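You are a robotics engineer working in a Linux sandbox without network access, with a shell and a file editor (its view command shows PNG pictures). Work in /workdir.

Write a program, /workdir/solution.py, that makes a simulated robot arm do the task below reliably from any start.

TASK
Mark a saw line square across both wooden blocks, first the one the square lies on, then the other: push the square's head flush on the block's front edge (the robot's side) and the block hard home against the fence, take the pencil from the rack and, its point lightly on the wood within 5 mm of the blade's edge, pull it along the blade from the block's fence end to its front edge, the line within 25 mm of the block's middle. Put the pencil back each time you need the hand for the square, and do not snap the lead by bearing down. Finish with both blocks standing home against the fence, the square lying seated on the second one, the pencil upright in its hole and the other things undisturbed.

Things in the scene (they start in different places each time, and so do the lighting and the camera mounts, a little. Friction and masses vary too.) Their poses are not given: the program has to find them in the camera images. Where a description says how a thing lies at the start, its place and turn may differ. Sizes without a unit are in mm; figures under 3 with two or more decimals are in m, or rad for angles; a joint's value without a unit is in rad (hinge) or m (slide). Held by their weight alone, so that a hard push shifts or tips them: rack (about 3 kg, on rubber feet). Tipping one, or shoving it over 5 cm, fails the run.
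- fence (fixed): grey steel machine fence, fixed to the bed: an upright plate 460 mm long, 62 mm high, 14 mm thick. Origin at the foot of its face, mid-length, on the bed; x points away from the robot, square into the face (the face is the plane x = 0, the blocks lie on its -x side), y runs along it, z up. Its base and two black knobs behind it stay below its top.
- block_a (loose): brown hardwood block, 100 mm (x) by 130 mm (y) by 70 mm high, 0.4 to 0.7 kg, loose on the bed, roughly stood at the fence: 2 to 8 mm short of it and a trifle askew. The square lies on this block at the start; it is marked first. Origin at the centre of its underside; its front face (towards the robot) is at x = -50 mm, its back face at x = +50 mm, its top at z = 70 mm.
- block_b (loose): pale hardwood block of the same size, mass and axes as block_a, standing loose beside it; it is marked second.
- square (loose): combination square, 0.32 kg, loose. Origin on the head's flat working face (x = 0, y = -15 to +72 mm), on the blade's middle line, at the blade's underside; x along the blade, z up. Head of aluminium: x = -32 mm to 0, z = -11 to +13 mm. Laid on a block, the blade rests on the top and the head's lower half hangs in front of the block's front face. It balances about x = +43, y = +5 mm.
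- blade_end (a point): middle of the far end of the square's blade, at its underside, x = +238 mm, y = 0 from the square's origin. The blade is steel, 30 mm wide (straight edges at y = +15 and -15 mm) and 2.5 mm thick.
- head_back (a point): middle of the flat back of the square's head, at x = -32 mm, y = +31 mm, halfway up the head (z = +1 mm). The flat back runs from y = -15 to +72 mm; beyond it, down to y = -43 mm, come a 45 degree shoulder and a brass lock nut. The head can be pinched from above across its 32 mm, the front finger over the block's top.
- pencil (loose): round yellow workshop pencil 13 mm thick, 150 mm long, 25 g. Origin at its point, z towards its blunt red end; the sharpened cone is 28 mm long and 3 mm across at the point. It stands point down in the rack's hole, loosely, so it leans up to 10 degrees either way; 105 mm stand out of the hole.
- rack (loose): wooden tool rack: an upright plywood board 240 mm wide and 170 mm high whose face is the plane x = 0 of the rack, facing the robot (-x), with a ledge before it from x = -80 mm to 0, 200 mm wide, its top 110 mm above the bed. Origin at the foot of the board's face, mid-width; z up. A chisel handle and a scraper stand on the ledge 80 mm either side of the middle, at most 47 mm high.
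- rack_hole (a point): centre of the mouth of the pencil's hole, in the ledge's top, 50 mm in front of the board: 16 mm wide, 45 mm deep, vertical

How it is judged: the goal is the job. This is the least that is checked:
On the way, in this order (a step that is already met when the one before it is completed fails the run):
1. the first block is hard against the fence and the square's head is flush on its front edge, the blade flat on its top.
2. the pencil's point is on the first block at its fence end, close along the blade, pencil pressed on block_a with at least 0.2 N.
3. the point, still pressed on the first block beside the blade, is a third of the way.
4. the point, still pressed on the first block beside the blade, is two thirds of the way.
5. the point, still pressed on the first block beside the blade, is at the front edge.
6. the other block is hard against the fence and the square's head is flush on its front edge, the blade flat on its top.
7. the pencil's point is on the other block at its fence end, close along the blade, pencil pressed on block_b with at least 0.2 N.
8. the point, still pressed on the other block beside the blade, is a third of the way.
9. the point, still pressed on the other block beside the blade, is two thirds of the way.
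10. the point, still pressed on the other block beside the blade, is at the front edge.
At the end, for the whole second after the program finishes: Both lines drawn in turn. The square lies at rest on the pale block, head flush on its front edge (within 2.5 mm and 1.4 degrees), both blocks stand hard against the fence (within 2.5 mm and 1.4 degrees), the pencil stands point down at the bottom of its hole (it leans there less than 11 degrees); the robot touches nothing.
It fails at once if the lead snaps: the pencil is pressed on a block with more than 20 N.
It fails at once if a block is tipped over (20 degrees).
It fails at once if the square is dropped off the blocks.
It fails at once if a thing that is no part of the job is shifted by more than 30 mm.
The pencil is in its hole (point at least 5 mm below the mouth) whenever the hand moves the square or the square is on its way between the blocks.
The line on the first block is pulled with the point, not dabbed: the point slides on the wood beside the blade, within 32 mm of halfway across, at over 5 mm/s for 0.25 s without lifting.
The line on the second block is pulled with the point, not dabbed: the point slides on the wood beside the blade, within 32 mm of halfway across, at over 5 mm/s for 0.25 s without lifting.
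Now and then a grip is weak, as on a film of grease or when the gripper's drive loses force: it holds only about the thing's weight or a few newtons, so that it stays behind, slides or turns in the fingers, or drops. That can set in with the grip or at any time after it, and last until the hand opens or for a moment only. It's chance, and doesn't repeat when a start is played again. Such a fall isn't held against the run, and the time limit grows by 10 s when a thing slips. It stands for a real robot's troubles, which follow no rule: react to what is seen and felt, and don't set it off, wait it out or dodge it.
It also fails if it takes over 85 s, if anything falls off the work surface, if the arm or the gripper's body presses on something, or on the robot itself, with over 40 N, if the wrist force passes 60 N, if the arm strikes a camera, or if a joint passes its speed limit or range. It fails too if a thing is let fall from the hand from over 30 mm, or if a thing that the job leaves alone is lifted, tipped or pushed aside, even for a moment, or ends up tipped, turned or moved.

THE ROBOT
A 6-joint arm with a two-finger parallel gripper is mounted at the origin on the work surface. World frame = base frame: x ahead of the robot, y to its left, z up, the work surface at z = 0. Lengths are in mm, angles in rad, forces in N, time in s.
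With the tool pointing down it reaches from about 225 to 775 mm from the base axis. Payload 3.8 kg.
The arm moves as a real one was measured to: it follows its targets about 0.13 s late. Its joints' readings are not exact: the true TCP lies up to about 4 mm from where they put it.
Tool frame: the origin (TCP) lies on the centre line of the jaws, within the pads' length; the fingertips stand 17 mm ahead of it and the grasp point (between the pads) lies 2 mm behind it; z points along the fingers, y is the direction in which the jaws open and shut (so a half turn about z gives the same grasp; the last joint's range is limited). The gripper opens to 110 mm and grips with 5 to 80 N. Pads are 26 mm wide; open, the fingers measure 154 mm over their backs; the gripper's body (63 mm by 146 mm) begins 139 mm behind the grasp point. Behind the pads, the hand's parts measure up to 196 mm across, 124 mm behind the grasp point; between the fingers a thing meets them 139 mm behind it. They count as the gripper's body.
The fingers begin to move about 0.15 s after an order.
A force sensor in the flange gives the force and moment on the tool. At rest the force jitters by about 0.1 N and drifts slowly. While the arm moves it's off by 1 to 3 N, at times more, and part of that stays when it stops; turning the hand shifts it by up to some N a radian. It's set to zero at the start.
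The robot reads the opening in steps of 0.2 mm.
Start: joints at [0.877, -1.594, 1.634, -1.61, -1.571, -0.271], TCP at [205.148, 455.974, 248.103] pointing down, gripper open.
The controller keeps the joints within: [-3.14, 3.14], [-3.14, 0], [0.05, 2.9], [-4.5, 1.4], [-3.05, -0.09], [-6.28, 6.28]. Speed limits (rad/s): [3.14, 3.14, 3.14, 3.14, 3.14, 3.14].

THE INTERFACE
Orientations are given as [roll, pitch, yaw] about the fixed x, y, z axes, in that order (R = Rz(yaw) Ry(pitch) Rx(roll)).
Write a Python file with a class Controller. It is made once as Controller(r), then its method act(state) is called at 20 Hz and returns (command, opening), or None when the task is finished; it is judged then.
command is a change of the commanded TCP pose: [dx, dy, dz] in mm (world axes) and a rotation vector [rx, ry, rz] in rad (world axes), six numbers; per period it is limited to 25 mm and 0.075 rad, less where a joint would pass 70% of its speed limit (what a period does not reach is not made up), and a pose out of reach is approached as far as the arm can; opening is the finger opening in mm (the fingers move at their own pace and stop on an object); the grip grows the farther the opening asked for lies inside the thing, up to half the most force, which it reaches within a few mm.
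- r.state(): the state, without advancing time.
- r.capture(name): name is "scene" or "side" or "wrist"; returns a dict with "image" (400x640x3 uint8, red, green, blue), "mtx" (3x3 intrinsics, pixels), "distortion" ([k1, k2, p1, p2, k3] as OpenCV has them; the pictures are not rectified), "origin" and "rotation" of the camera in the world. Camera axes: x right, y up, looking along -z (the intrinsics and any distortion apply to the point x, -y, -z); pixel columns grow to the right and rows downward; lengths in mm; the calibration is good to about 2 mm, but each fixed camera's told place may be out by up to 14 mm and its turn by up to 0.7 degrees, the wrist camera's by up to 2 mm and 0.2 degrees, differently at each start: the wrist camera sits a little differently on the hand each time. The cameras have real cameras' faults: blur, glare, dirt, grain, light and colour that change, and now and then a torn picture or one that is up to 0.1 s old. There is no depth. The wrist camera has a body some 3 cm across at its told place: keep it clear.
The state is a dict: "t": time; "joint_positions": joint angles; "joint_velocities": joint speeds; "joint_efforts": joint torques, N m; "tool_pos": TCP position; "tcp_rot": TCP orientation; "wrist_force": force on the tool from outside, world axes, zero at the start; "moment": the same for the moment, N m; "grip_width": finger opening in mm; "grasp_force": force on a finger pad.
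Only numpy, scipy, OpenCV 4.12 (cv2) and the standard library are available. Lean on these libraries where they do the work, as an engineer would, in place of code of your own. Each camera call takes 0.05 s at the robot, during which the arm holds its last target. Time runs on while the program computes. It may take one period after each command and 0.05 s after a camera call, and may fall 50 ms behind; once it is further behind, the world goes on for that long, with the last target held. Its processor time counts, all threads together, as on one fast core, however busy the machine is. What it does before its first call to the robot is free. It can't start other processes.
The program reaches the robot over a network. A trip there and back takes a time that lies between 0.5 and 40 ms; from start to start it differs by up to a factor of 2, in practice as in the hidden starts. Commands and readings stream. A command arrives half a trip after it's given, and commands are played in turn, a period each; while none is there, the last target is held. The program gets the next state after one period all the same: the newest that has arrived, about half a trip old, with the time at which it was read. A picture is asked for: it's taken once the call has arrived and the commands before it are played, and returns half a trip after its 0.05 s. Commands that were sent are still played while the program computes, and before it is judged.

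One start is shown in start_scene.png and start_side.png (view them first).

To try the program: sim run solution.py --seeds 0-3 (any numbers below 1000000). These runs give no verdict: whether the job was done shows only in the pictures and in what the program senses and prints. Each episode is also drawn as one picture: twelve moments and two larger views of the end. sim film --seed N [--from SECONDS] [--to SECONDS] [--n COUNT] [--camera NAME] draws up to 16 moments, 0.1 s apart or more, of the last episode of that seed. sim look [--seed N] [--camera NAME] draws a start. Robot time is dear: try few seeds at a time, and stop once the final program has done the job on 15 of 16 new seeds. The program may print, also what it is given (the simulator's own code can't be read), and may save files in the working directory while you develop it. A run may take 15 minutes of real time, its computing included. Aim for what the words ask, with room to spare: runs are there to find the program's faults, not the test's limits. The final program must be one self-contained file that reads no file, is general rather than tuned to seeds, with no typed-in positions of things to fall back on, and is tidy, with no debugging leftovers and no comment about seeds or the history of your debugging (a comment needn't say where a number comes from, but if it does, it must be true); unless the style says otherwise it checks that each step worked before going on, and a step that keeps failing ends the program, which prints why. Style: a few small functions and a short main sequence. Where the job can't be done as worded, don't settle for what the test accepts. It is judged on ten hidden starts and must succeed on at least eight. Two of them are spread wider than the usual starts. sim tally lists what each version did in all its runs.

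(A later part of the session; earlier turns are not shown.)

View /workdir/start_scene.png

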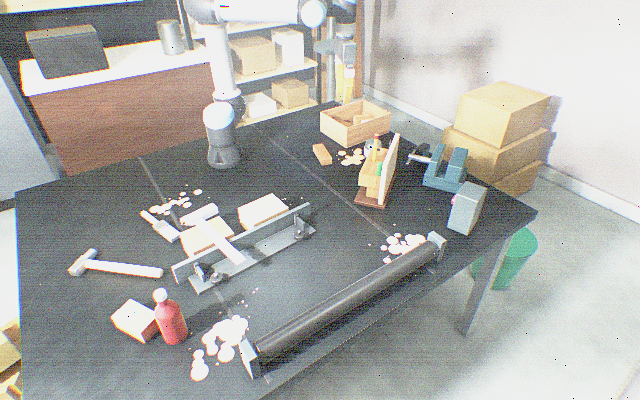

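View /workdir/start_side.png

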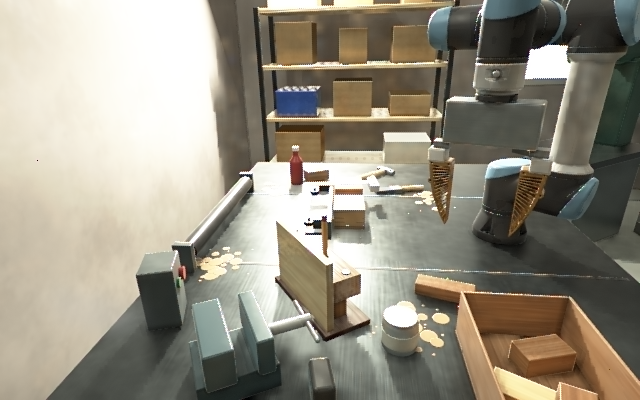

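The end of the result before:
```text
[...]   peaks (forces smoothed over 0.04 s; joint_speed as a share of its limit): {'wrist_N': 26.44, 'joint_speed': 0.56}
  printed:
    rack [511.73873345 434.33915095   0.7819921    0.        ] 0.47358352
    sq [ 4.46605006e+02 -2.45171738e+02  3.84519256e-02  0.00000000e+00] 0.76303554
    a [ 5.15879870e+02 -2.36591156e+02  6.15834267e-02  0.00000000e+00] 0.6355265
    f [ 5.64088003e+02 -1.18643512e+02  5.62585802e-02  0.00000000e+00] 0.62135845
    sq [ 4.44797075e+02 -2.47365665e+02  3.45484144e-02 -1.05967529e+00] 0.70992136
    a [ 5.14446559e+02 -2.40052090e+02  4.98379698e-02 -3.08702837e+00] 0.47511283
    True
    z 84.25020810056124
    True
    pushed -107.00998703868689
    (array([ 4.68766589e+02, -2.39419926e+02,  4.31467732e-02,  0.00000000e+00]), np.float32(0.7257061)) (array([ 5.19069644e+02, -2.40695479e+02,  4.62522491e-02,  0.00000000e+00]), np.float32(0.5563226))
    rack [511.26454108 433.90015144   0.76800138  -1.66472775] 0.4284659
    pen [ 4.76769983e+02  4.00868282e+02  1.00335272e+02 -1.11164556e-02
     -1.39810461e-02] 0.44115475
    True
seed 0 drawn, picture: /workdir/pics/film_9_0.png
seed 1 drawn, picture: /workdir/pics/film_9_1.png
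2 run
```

```bash
cd /workdir; cat > show.py <<'E'
import pickle,glob,sys,cv2,numpy as np
np.set_printoptions(precision=2,suppress=True,linewidth=200)
F=sorted(glob.glob('d/e*.pkl'))[-2:]
for k,f in enumerate(F):
    D,L=pickle.load(open(f,'rb'))
    I=[c['image'][...,::-1] for t,c,s in D[2:]]
    while len(I)%4: I.append(I[0]*0)
    cv2.imwrite(f'm{k}.png',np.vstack([np.hstack(I[i:i+4]) for i in range(0,len(I),4)]))
    if k==int(sys.argv[1]):
      for i,(t,p,s) in enumerate(L):
        if t in sys.argv[2:]: print(t,round(s['t'],2),p,s['tool_pos']-p,s['wrist_force'],s['moment'],round(s['grip_width'],1),round(s['grasp_force'],1))
E
python3 show.py 1 touch close lift lower open push  | awk 'NR%2==0 || /touch|push/' | cut -c1-170
```

View /workdir/m0.png

View /workdir/m1.png

```text
touch 5.18 [ 427.67 -214.94   93.5 ] [-0.03 -0.    0.63] [1.47 2.22 0.87] [0.01 0.   0.01] 110.0 0.0
touch 5.23 [ 427.67 -214.94   93.  ] [ 0.   -0.01  0.97] [1.58 2.5  0.91] [-0.    0.    0.03] 110.0 0.0
touch 5.28 [ 427.67 -214.94   92.5 ] [ 0.01 -0.02  1.18] [1.46 2.21 0.45] [ 0.   -0.01  0.01] 110.0 0.0
touch 5.33 [ 427.67 -214.94   92.  ] [ 0.01 -0.02  1.28] [1.31 2.31 0.53] [ 0.   -0.    0.03] 110.0 0.0
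touch 5.38 [ 427.67 -214.94   91.5 ] [ 0.01 -0.01  1.31] [1.37 1.93 0.72] [0.01 0.   0.02] 110.0 0.0
touch 5.43 [ 427.67 -214.94   91.  ] [-0.   -0.01  1.32] [1.51 1.58 0.55] [-0.    0.    0.01] 110.0 0.0
touch 5.48 [ 427.67 -214.94   90.5 ] [ 0.   -0.01  1.33] [1.33 1.99 0.44] [ 0.   -0.    0.02] 110.0 0.0
touch 5.53 [ 427.67 -214.94   90.  ] [-0.   -0.    1.33] [1.71 1.93 0.77] [0.02 0.01 0.02] 110.0 0.0
touch 5.58 [ 427.67 -214.94   89.5 ] [ 0.   -0.    1.33] [1.29 1.84 0.58] [0.01 0.   0.02] 110.0 0.0
touch 5.63 [ 427.67 -214.94   89.  ] [-0.   -0.01  1.34] [1.36 1.96 0.52] [ 0.01 -0.    0.01] 110.0 0.0
touch 5.68 [ 427.67 -214.94   88.5 ] [-0.01 -0.    1.33] [1.2  1.95 0.4 ] [0.   0.02 0.01] 110.0 0.0
touch 5.73 [ 427.67 -214.94   88.  ] [-0.    0.    1.33] [1.22 2.03 0.68] [ 0.   -0.    0.01] 110.0 0.0
touch 5.78 [ 427.67 -214.94   87.5 ] [-0.   -0.    1.33] [1.52 1.61 0.37] [0.   0.   0.01] 110.0 0.0
touch 5.83 [ 427.67 -214.94   87.  ] [-0.    0.    1.34] [1.43 1.67 0.46] [ 0.01 -0.01  0.02] 110.0 0.0
touch 5.88 [ 427.67 -214.94   86.5 ] [0.   0.   1.33] [1.16 1.9  0.29] [ 0.01 -0.    0.02] 110.0 0.0
touch 5.93 [ 427.67 -214.94   86.  ] [-0.01  0.01  1.33] [1.26 1.98 0.31] [0.01 0.01 0.  ] 110.0 0.0
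touch 5.98 [ 427.67 -214.94   85.5 ] [-0.   -0.    1.33] [0.58 1.7  0.41] [0.01 0.01 0.01] 110.0 0.0
touch 6.03 [ 427.67 -214.94   85.  ] [ 0.   -0.    1.34] [1.14 1.57 0.7 ] [0.   0.   0.02] 110.0 0.0
touch 6.08 [ 427.67 -214.94   84.5 ] [-0.01  0.    1.33] [1.66 1.75 0.69] [ 0.   -0.    0.02] 110.0 0.0
touch 6.13 [ 427.67 -214.94   84.  ] [ 0.04 -0.03  1.38] [1.1  2.35 2.49] [ 0.09 -0.    0.02] 110.0 1.2
touch 6.18 [ 427.67 -214.94   83.5 ] [ 0.13 -0.08  1.5 ] [-0.1   2.59  5.54] [0.29 0.14 0.05] 110.0 2.6
touch 6.23 [ 427.67 -214.94   83.5 ] [ 0.22 -0.15  1.17] [-1.16  3.61  8.53] [0.52 0.31 0.1 ] 110.0 4.2
touch 6.28 [ 427.67 -214.94   83.5 ] [ 0.28 -0.18  0.92] [-2.36  4.11 10.89] [0.71 0.49 0.13] 110.0 5.5
touch 6.33 [ 427.67 -214.94   83.5 ] [ 0.32 -0.22  0.81] [-3.09  4.74 12.27] [0.83 0.6  0.15] 110.0 6.1
touch 6.38 [ 427.67 -214.94   83.5 ] [ 0.34 -0.22  0.76] [-3.3   4.62 12.62] [0.88 0.66 0.15] 110.0 6.3
touch 6.43 [ 427.67 -214.94   83.5 ] [ 0.35 -0.22  0.75] [-3.11  4.94 13.03] [0.92 0.69 0.15] 110.0 6.3
touch 6.48 [ 427.67 -214.94   83.5 ] [ 0.36 -0.23  0.75] [-3.21  4.71 12.92] [0.91 0.7  0.17] 110.0 6.4
touch 6.53 [ 427.67 -214.94   83.5 ] [ 0.36 -0.23  0.75] [-3.42  4.73 12.84] [0.93 0.7  0.17] 110.0 6.4
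touch 6.58 [ 427.67 -214.94   83.5 ] [ 0.36 -0.23  0.75] [-3.35  4.59 13.  ] [0.93 0.71 0.16] 110.0 6.4
touch 6.63 [ 427.67 -214.94   84.2 ] [ 0.36 -0.23  0.05] [-3.25  4.77 12.91] [0.92 0.71 0.16] 110.0 6.4
touch 6.68 [ 427.67 -214.94   84.9 ] [ 0.32 -0.2  -0.56] [-3.05  4.33 11.47] [0.83 0.64 0.14] 110.0 5.7
touch 6.73 [ 427.67 -214.94   85.6 ] [ 0.26 -0.15 -0.98] [-2.06  3.65  8.6 ] [0.66 0.51 0.12] 110.0 4.2
touch 6.78 [ 427.67 -214.94   86.3 ] [ 0.19 -0.11 -1.28] [-0.61  3.05  4.92] [0.39 0.32 0.08] 110.0 2.4
touch 6.83 [ 427.67 -214.94   87.  ] [ 0.09 -0.06 -1.53] [0.55 2.66 1.4 ] [0.18 0.15 0.04] 110.0 0.8
close 6.93 [ 427.67 -214.94   87.  ] [ 0.02 -0.02 -0.53] [ 1.53  2.17 -0.07] [ 0.02 -0.01  0.03] 110.0 0.0
close 7.03 [ 427.67 -214.94   87.  ] [ 0.03 -0.02 -0.09] [ 2.07  1.96 -0.05] [ 0.01 -0.01  0.03] 105.3 0.0
close 7.13 [ 427.67 -214.94   87.  ] [ 0.    0.   -0.02] [1.75 1.87 0.17] [ 0.01 -0.    0.02] 71.1 0.0
close 7.23 [ 427.67 -214.94   87.  ] [0.13 0.   0.02] [7.09 1.22 0.54] [-0.15 -1.27  0.02] 32.1 1.0
close 7.33 [ 427.67 -214.94   87.  ] [-0.    0.01  0.01] [1.18 2.19 0.3 ] [0.1  0.07 0.01] 29.6 40.0
close 7.43 [ 427.67 -214.94   87.  ] [-0.    0.02  0.01] [1.38 2.22 0.61] [0.09 0.06 0.01] 29.6 40.0
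close 7.53 [ 427.67 -214.94   87.  ] [-0.01  0.01  0.02] [1.18 2.14 0.11] [0.09 0.07 0.01] 29.6 40.0
close 7.63 [ 427.67 -214.94   87.  ] [-0.    0.01  0.01] [1.22 2.32 0.4 ] [0.1  0.06 0.01] 29.6 40.0
close 7.73 [ 427.67 -214.94   87.  ] [0.   0.01 0.02] [1.2  2.25 0.44] [0.1  0.07 0.  ] 29.6 40.0
close 7.83 [ 427.67 -214.94   87.  ] [0.   0.02 0.02] [1.19 2.05 0.36] [0.1  0.06 0.  ] 29.6 40.0
close 7.93 [ 427.67 -214.94   87.  ] [-0.    0.01  0.02] [1.29 2.23 0.52] [0.09 0.06 0.  ] 29.6 40.0
close 8.03 [ 427.67 -214.94   87.  ] [0.   0.01 0.02] [1.26 1.95 0.45] [0.1  0.06 0.01] 29.6 40.0
close 8.13 [ 427.67 -214.94   87.  ] [-0.01  0.02  0.01] [1.18 2.2  0.4 ] [0.1  0.06 0.01] 29.6 40.0
close 8.23 [ 427.67 -214.94   87.  ] [-0.01  0.01  0.01] [1.31 2.22 0.35] [0.11 0.07 0.01] 29.6 40.0
close 8.33 [ 427.67 -214.94   87.  ] [-0.    0.01  0.01] [1.27 2.09 0.49] [0.1  0.06 0.02] 29.6 40.0
lift 8.51 [ 427.67 -214.94   93.  ] [-0.1   0.09 -5.54] [ 1.78  1.48 -3.13] [-0.01 -0.01 -0.01] 29.6 40.0
lift 8.61 [ 427.67 -214.94   99.  ] [-0.31  0.26 -7.83] [ 1.31  2.49 -3.9 ] [0.09 0.2  0.01] 29.6 40.0
lift 8.71 [ 427.67 -214.94  102.  ] [-0.24  0.19 -5.23] [ 1.43  1.73 -3.47] [0.11 0.21 0.02] 29.6 40.0
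lift 8.81 [ 427.67 -214.94  102.  ] [-0.1   0.06 -1.35] [ 1.58  2.07 -2.72] [0.09 0.18 0.01] 29.6 40.0
lift 8.91 [ 427.67 -214.94  102.  ] [-0.17  0.14 -0.47] [ 1.11  1.73 -3.3 ] [0.1  0.19 0.02] 29.6 40.0
lift 9.15 [ 432.77 -211.43  102.  ] [-4.87 -3.02 -0.3 ] [ 0.85  1.13 -2.96] [-0.02  0.35  0.  ] 29.6 40.0
lift 9.25 [ 437.87 -207.92  102.  ] [-6.59 -4.23 -0.28] [ 1.31  1.84 -3.12] [0.05 0.24 0.02] 29.6 40.0
lift 9.35 [ 440.42 -206.16  102.  ] [-4.39 -2.74 -0.28] [ 1.22  1.58 -3.03] [0.11 0.15 0.01] 29.6 40.0
lift 9.45 [ 440.42 -206.16  102.  ] [-1.2  -0.49 -0.28] [ 1.75  1.9  -3.07] [0.15 0.1  0.03] 29.6 40.0
lift 9.55 [ 440.42 -206.16  102.  ] [-0.42  0.06 -0.31] [ 1.6   2.02 -3.03] [0.1  0.18 0.02] 29.6 40.0
lower 9.72 [ 440.42 -206.16   96.  ] [-0.15  0.1   5.22] [ 1.4   1.93 -1.76] [0.07 0.17 0.01] 29.6 40.0
lower 9.82 [ 440.42 -206.16   90.  ] [-0.17  0.11  7.22] [ 1.63  1.91 -2.3 ] [0.08 0.19 0.01] 29.6 40.0
lower 9.92 [ 440.42 -206.16   87.  ] [-0.19  0.14  4.63] [ 1.36  1.88 -3.05] [0.07 0.17 0.01] 29.6 40.0
lower 10.02 [ 440.42 -206.16   87.  ] [-0.34  0.25  0.78] [ 1.36  2.36 -3.35] [0.1  0.2  0.01] 29.6 40.0
lower 10.12 [ 440.42 -206.16   87.  ] [-0.21  0.16  0.02] [-0.03  3.05  1.84] [0.39 0.55 0.04] 29.6 40.0
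open 10.22 [ 440.42 -206.16   87.  ] [-0.14  0.11 -0.  ] [0.31 3.09 2.08] [0.41 0.57 0.04] 29.6 40.0
open 10.32 [ 440.42 -206.16   87.  ] [-0.07  0.08 -0.01] [1.95 1.72 0.5 ] [ 0.   -0.02  0.02] 34.5 0.0
open 10.42 [ 440.42 -206.16   87.  ] [-0. -0.  0.] [1.91 2.   0.39] [ 0.   -0.01  0.02] 42.8 0.0
open 10.52 [ 440.42 -206.16   87.  ] [ 0. -0.  0.] [1.83 1.74 0.68] [ 0.   -0.01  0.02] 43.9 0.0
open 10.62 [ 440.42 -206.16   87.  ] [0.   0.   0.01] [1.95 2.05 0.57] [ 0.   -0.    0.02] 43.9 0.0
open 10.72 [ 440.42 -206.16   87.  ] [0. 0. 0.] [1.68 1.85 0.5 ] [0.01 0.   0.02] 43.9 0.0
push 10.83 [ 440.92 -206.13   87.  ] [-0.5  -0.03 -0.01] [1.84 1.63 0.29] [0.   0.01 0.01] 43.9 0.0
push 10.88 [ 441.42 -206.1    87.  ] [-0.91 -0.06  0.01] [1.98 1.67 0.54] [0.01 0.02 0.03] 43.9 0.0
push 10.93 [ 441.92 -206.08   87.  ] [-1.14 -0.07  0.  ] [1.53 1.68 0.32] [0.   0.01 0.02] 43.9 0.0
push 10.98 [ 442.42 -206.05   87.  ] [-1.24 -0.07  0.01] [1.59 1.91 0.41] [0.   0.01 0.02] 43.9 0.0
push 11.03 [ 442.92 -206.02   87.  ] [-1.29 -0.09  0.01] [1.63 2.16 0.34] [0.01 0.   0.02] 43.9 0.0
push 11.08 [ 443.42 -205.99   87.  ] [-1.31 -0.07  0.  ] [1.26 2.19 0.52] [0.01 0.   0.02] 43.9 0.0
push 11.13 [ 443.92 -205.96   87.  ] [-1.32 -0.08  0.01] [ 1.42  2.04 -0.05] [0.02 0.01 0.01] 43.9 0.0
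push 11.18 [ 444.42 -205.94   87.  ] [-1.33 -0.07  0.01] [1.44 1.94 0.17] [ 0.01 -0.    0.01] 43.9 0.0
push 11.23 [ 444.92 -205.91   87.  ] [-1.33 -0.07 -0.  ] [1.13 1.57 0.14] [ 0.   -0.01  0.02] 43.9 0.0
push 11.28 [ 445.42 -205.88   87.  ] [-1.34 -0.08  0.  ] [1.35 1.49 0.02] [ 0.01 -0.    0.03] 43.9 0.0
push 11.33 [ 445.92 -205.85   87.  ] [-1.33 -0.07 -0.  ] [1.26 1.94 0.1 ] [ 0.01 -0.    0.01] 43.9 0.0
push 11.38 [ 446.41 -205.82   87.  ] [-1.34 -0.08 -0.  ] [1.69 1.97 0.25] [0.02 0.01 0.02] 43.9 0.0
push 11.43 [ 446.91 -205.8    87.  ] [-1.34 -0.08 -0.01] [ 1.06  1.75 -0.08] [0.01 0.   0.02] 43.9 0.0
push 11.48 [ 447.41 -205.77   87.  ] [-1.34 -0.07  0.  ] [1.48 1.65 0.18] [ 0.01 -0.01  0.02] 43.9 0.0
push 11.53 [ 447.91 -205.74   87.  ] [-1.4  -0.08 -0.01] [0.09 1.77 0.35] [0.13 0.49 0.01] 43.9 0.7
push 11.58 [ 448.41 -205.71   87.  ] [-1.49 -0.03 -0.07] [0.05 2.37 0.65] [0.16 0.55 0.  ] 43.9 0.8
push 11.63 [ 448.91 -205.68   87.  ] [-1.5  -0.03 -0.07] [-0.44  2.27  0.6 ] [0.16 0.55 0.  ] 43.9 0.8
push 11.68 [ 449.41 -205.65   87.  ] [-1.5  -0.04 -0.06] [-0.46  1.82  0.28] [0.15 0.53 0.  ] 43.9 0.8
push 11.73 [ 449.91 -205.63   87.  ] [-1.51 -0.04 -0.06] [-0.24  2.13  0.11] [0.15 0.54 0.01] 43.9 0.8
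push 11.78 [ 450.41 -205.6    87.  ] [-1.51 -0.04 -0.06] [-0.37  2.11  0.07] [ 0.15  0.54 -0.01] 43.9 0.8
push 11.83 [ 450.91 -205.57   87.  ] [-1.5  -0.04 -0.06] [-0.55  1.9   0.67] [0.13 0.54 0.  ] 43.9 0.8
push 11.88 [ 451.41 -205.54   87.  ] [-1.51 -0.04 -0.06] [-0.43  2.11  0.44] [0.13 0.54 0.  ] 43.9 0.8
push 11.93 [ 451.91 -205.51   87.  ] [-1.51 -0.04 -0.06] [-0.23  1.87  0.59] [ 0.13  0.54 -0.01] 43.9 0.8
push 11.98 [ 452.4  -205.49   87.  ] [-1.51 -0.05 -0.06] [-0.18  1.79  0.44] [ 0.12  0.54 -0.01] 43.9 0.8
push 12.03 [ 452.9  -205.46   87.  ] [-1.51 -0.04 -0.07] [-0.02  1.76  0.61] [ 0.13  0.55 -0.01] 43.9 0.8
push 12.08 [ 453.4  -205.43   87.  ] [-1.51 -0.04 -0.06] [-0.19  1.83  0.43] [0.11 0.55 0.01] 43.9 0.8
push 12.13 [ 453.9 -205.4   87. ] [-1.5  -0.05 -0.06] [-0.41  2.    0.45] [ 0.12  0.53 -0.01] 43.9 0.8
push 12.18 [ 454.4  -205.37   87.  ] [-1.5  -0.04 -0.06] [-0.32  2.08  0.38] [ 0.12  0.53 -0.  ] 43.9 0.8
push 12.23 [ 454.9  -205.35   87.  ] [-1.5  -0.05 -0.06] [-0.65  2.51  0.6 ] [ 0.12  0.53 -0.01] 43.9 0.8
push 12.28 [ 455.4  -205.32   87.  ] [-1.51 -0.05 -0.07] [-0.42  2.27  0.62] [ 0.12  0.53 -0.01] 43.9 0.8
push 12.33 [ 455.9  -205.29   87.  ] [-1.51 -0.04 -0.07] [-0.23  1.84  0.67] [ 0.12  0.53 -0.01] 43.9 0.8
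push 12.38 [ 456.4  -205.26   87.  ] [-1.56 -0.05 -0.08] [-2.05  1.89  0.73] [ 0.08  1.09 -0.01] 43.9 1.6
push 12.43 [ 456.9  -205.23   87.  ] [-1.77 -0.1  -0.15] [-3.81  0.95  1.64] [-0.16  1.59 -0.  ] 44.1 2.3
push 12.48 [ 457.4 -205.2   87. ] [-1.8  -0.14 -0.13] [-3.33  1.56  1.7 ] [-0.12  1.44  0.01] 44.1 2.1
push 12.53 [ 457.9  -205.18   87.  ] [-1.83 -0.11 -0.15] [-3.97  2.39  1.92] [ 0.15  1.7  -0.01] 44.1 2.5
push 12.58 [ 458.4  -205.15   87.  ] [-1.9  -0.05 -0.19] [-4.29  3.2   2.12] [ 0.29  1.87 -0.03] 44.1 2.7
push 12.63 [ 458.89 -205.12   87.  ] [-1.93 -0.   -0.21] [-4.66  3.4   2.84] [ 0.39  1.93 -0.04] 44.1 2.8
push 12.68 [ 459.39 -205.09   87.  ] [-1.94  0.03 -0.21] [-4.63  3.4   2.72] [ 0.43  1.94 -0.04] 44.1 2.8
push 12.73 [ 459.89 -205.06   87.  ] [-1.94  0.04 -0.22] [-4.76  3.28  2.78] [ 0.44  1.94 -0.06] 44.1 2.8
push 12.78 [ 460.39 -205.04   87.  ] [-1.93  0.04 -0.21] [-5.03  3.43  2.32] [ 0.46  1.94 -0.05] 44.1 2.8
push 12.83 [ 460.89 -205.01   87.  ] [-1.94  0.06 -0.21] [-4.42  3.23  2.21] [ 0.47  1.94 -0.03] 44.1 2.8
push 12.88 [ 461.39 -204.98   87.  ] [-1.94  0.06 -0.21] [-4.34  3.32  2.18] [ 0.46  1.94 -0.04] 44.1 2.8
push 12.93 [ 461.89 -204.95   87.  ] [-1.94  0.06 -0.22] [-4.32  3.54  2.16] [ 0.47  1.94 -0.04] 44.1 2.8
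push 12.98 [ 462.39 -204.92   87.  ] [-1.96  0.05 -0.22] [-5.5  2.9  2.3] [ 0.42  2.42 -0.04] 44.1 3.6
push 13.03 [ 462.89 -204.9    87.  ] [-2.2   0.02 -0.28] [-8.31  2.92  3.47] [ 0.4   3.28 -0.05] 44.1 4.8
push 13.08 [ 463.39 -204.87   87.  ] [-2.46 -0.03 -0.36] [-10.93   2.59   4.26] [ 0.2   4.14 -0.04] 44.1 6.1
push 13.13 [ 463.89 -204.84   87.  ] [-2.74 -0.15 -0.4 ] [-13.81   1.5    5.84] [-0.08  5.16 -0.04] 44.1 7.5
push 13.18 [ 464.39 -204.81   87.  ] [-3.04 -0.29 -0.44] [-16.92   0.91   6.75] [-0.35  6.18 -0.06] 44.1 9.0
push 13.23 [ 464.39 -204.81   87.  ] [-2.85 -0.4  -0.49] [-19.88   0.16   8.23] [-0.61  7.21 -0.06] 44.3 10.6
push 13.28 [ 464.39 -204.81   87.  ] [-2.72 -0.52 -0.52] [-21.56   0.01   9.09] [-0.78  7.89 -0.06] 44.3 11.6
push 13.33 [ 464.39 -204.81   87.  ] [-2.65 -0.59 -0.53] [-22.58  -0.28   9.52] [-0.83  8.22 -0.05] 44.3 12.0
push 13.38 [ 464.39 -204.81   87.  ] [-2.61 -0.62 -0.54] [-22.97  -0.24   9.73] [-0.87  8.35 -0.05] 44.3 12.2
push 13.43 [ 464.39 -204.81   87.  ] [-2.6  -0.65 -0.53] [-23.1   -0.4    9.82] [-0.89  8.4  -0.05] 44.3 12.3
push 13.48 [ 464.39 -204.81   87.  ] [-2.59 -0.64 -0.54] [-23.14  -0.68   9.67] [-0.9   8.42 -0.05] 44.3 12.3
push 13.53 [ 464.39 -204.81   87.  ] [-2.59 -0.66 -0.53] [-23.18  -0.51   9.95] [-0.89  8.43 -0.04] 44.3 12.3
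push 13.58 [ 464.39 -204.81   87.  ] [-2.59 -0.66 -0.53] [-23.39  -0.63   9.75] [-0.9   8.43 -0.04] 44.3 12.3
close 18.0 [476.07 399.99 163.33] [-0.01 -0.   -0.  ] [-1.37  0.02  0.64] [-0.04  0.05 -0.01] 60.0 0.0
close 18.1 [476.07 399.99 163.33] [-0.01  0.   -0.  ] [-1.25 -0.07  0.52] [-0.03  0.05 -0.01] 55.3 0.0
close 18.2 [476.07 399.99 163.33] [-0.01  0.01  0.  ] [-1.41 -0.09  0.52] [-0.05  0.04  0.  ] 21.1 0.0
close 18.3 [476.07 399.99 163.33] [ 0.34 -0.38 -0.01] [ 1.25 -2.33 -0.64] [-0.87 -0.87 -0.02] 10.3 40.0
close 18.4 [476.07 399.99 163.33] [ 0.34 -0.38 -0.01] [ 1.28 -2.36 -0.72] [-0.86 -0.84 -0.03] 10.3 40.0
close 18.5 [476.07 399.99 163.33] [ 0.35 -0.38 -0.01] [ 1.   -2.4  -0.47] [-0.85 -0.84 -0.03] 10.3 40.0
close 18.6 [476.07 399.99 163.33] [ 0.35 -0.38 -0.01] [ 0.91 -2.27 -0.56] [-0.85 -0.83 -0.02] 10.3 40.0
close 18.7 [476.07 399.99 163.33] [ 0.35 -0.38 -0.01] [ 1.15 -2.21 -0.53] [-0.85 -0.83 -0.03] 10.3 40.0
close 18.8 [476.07 399.99 163.33] [ 0.35 -0.38 -0.01] [ 1.05 -2.47 -0.66] [-0.84 -0.83 -0.03] 10.3 40.0
close 18.9 [476.07 399.99 163.33] [ 0.35 -0.38 -0.01] [ 1.14 -2.38 -0.42] [-0.85 -0.83 -0.03] 10.3 40.0
close 19.0 [476.07 399.99 163.33] [ 0.35 -0.38 -0.01] [ 1.09 -2.36 -0.6 ] [-0.84 -0.84 -0.03] 10.3 40.0
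close 19.1 [476.07 399.99 163.33] [ 0.35 -0.38 -0.01] [ 1.1  -2.15 -0.57] [-0.84 -0.82 -0.02] 10.3 40.0
```

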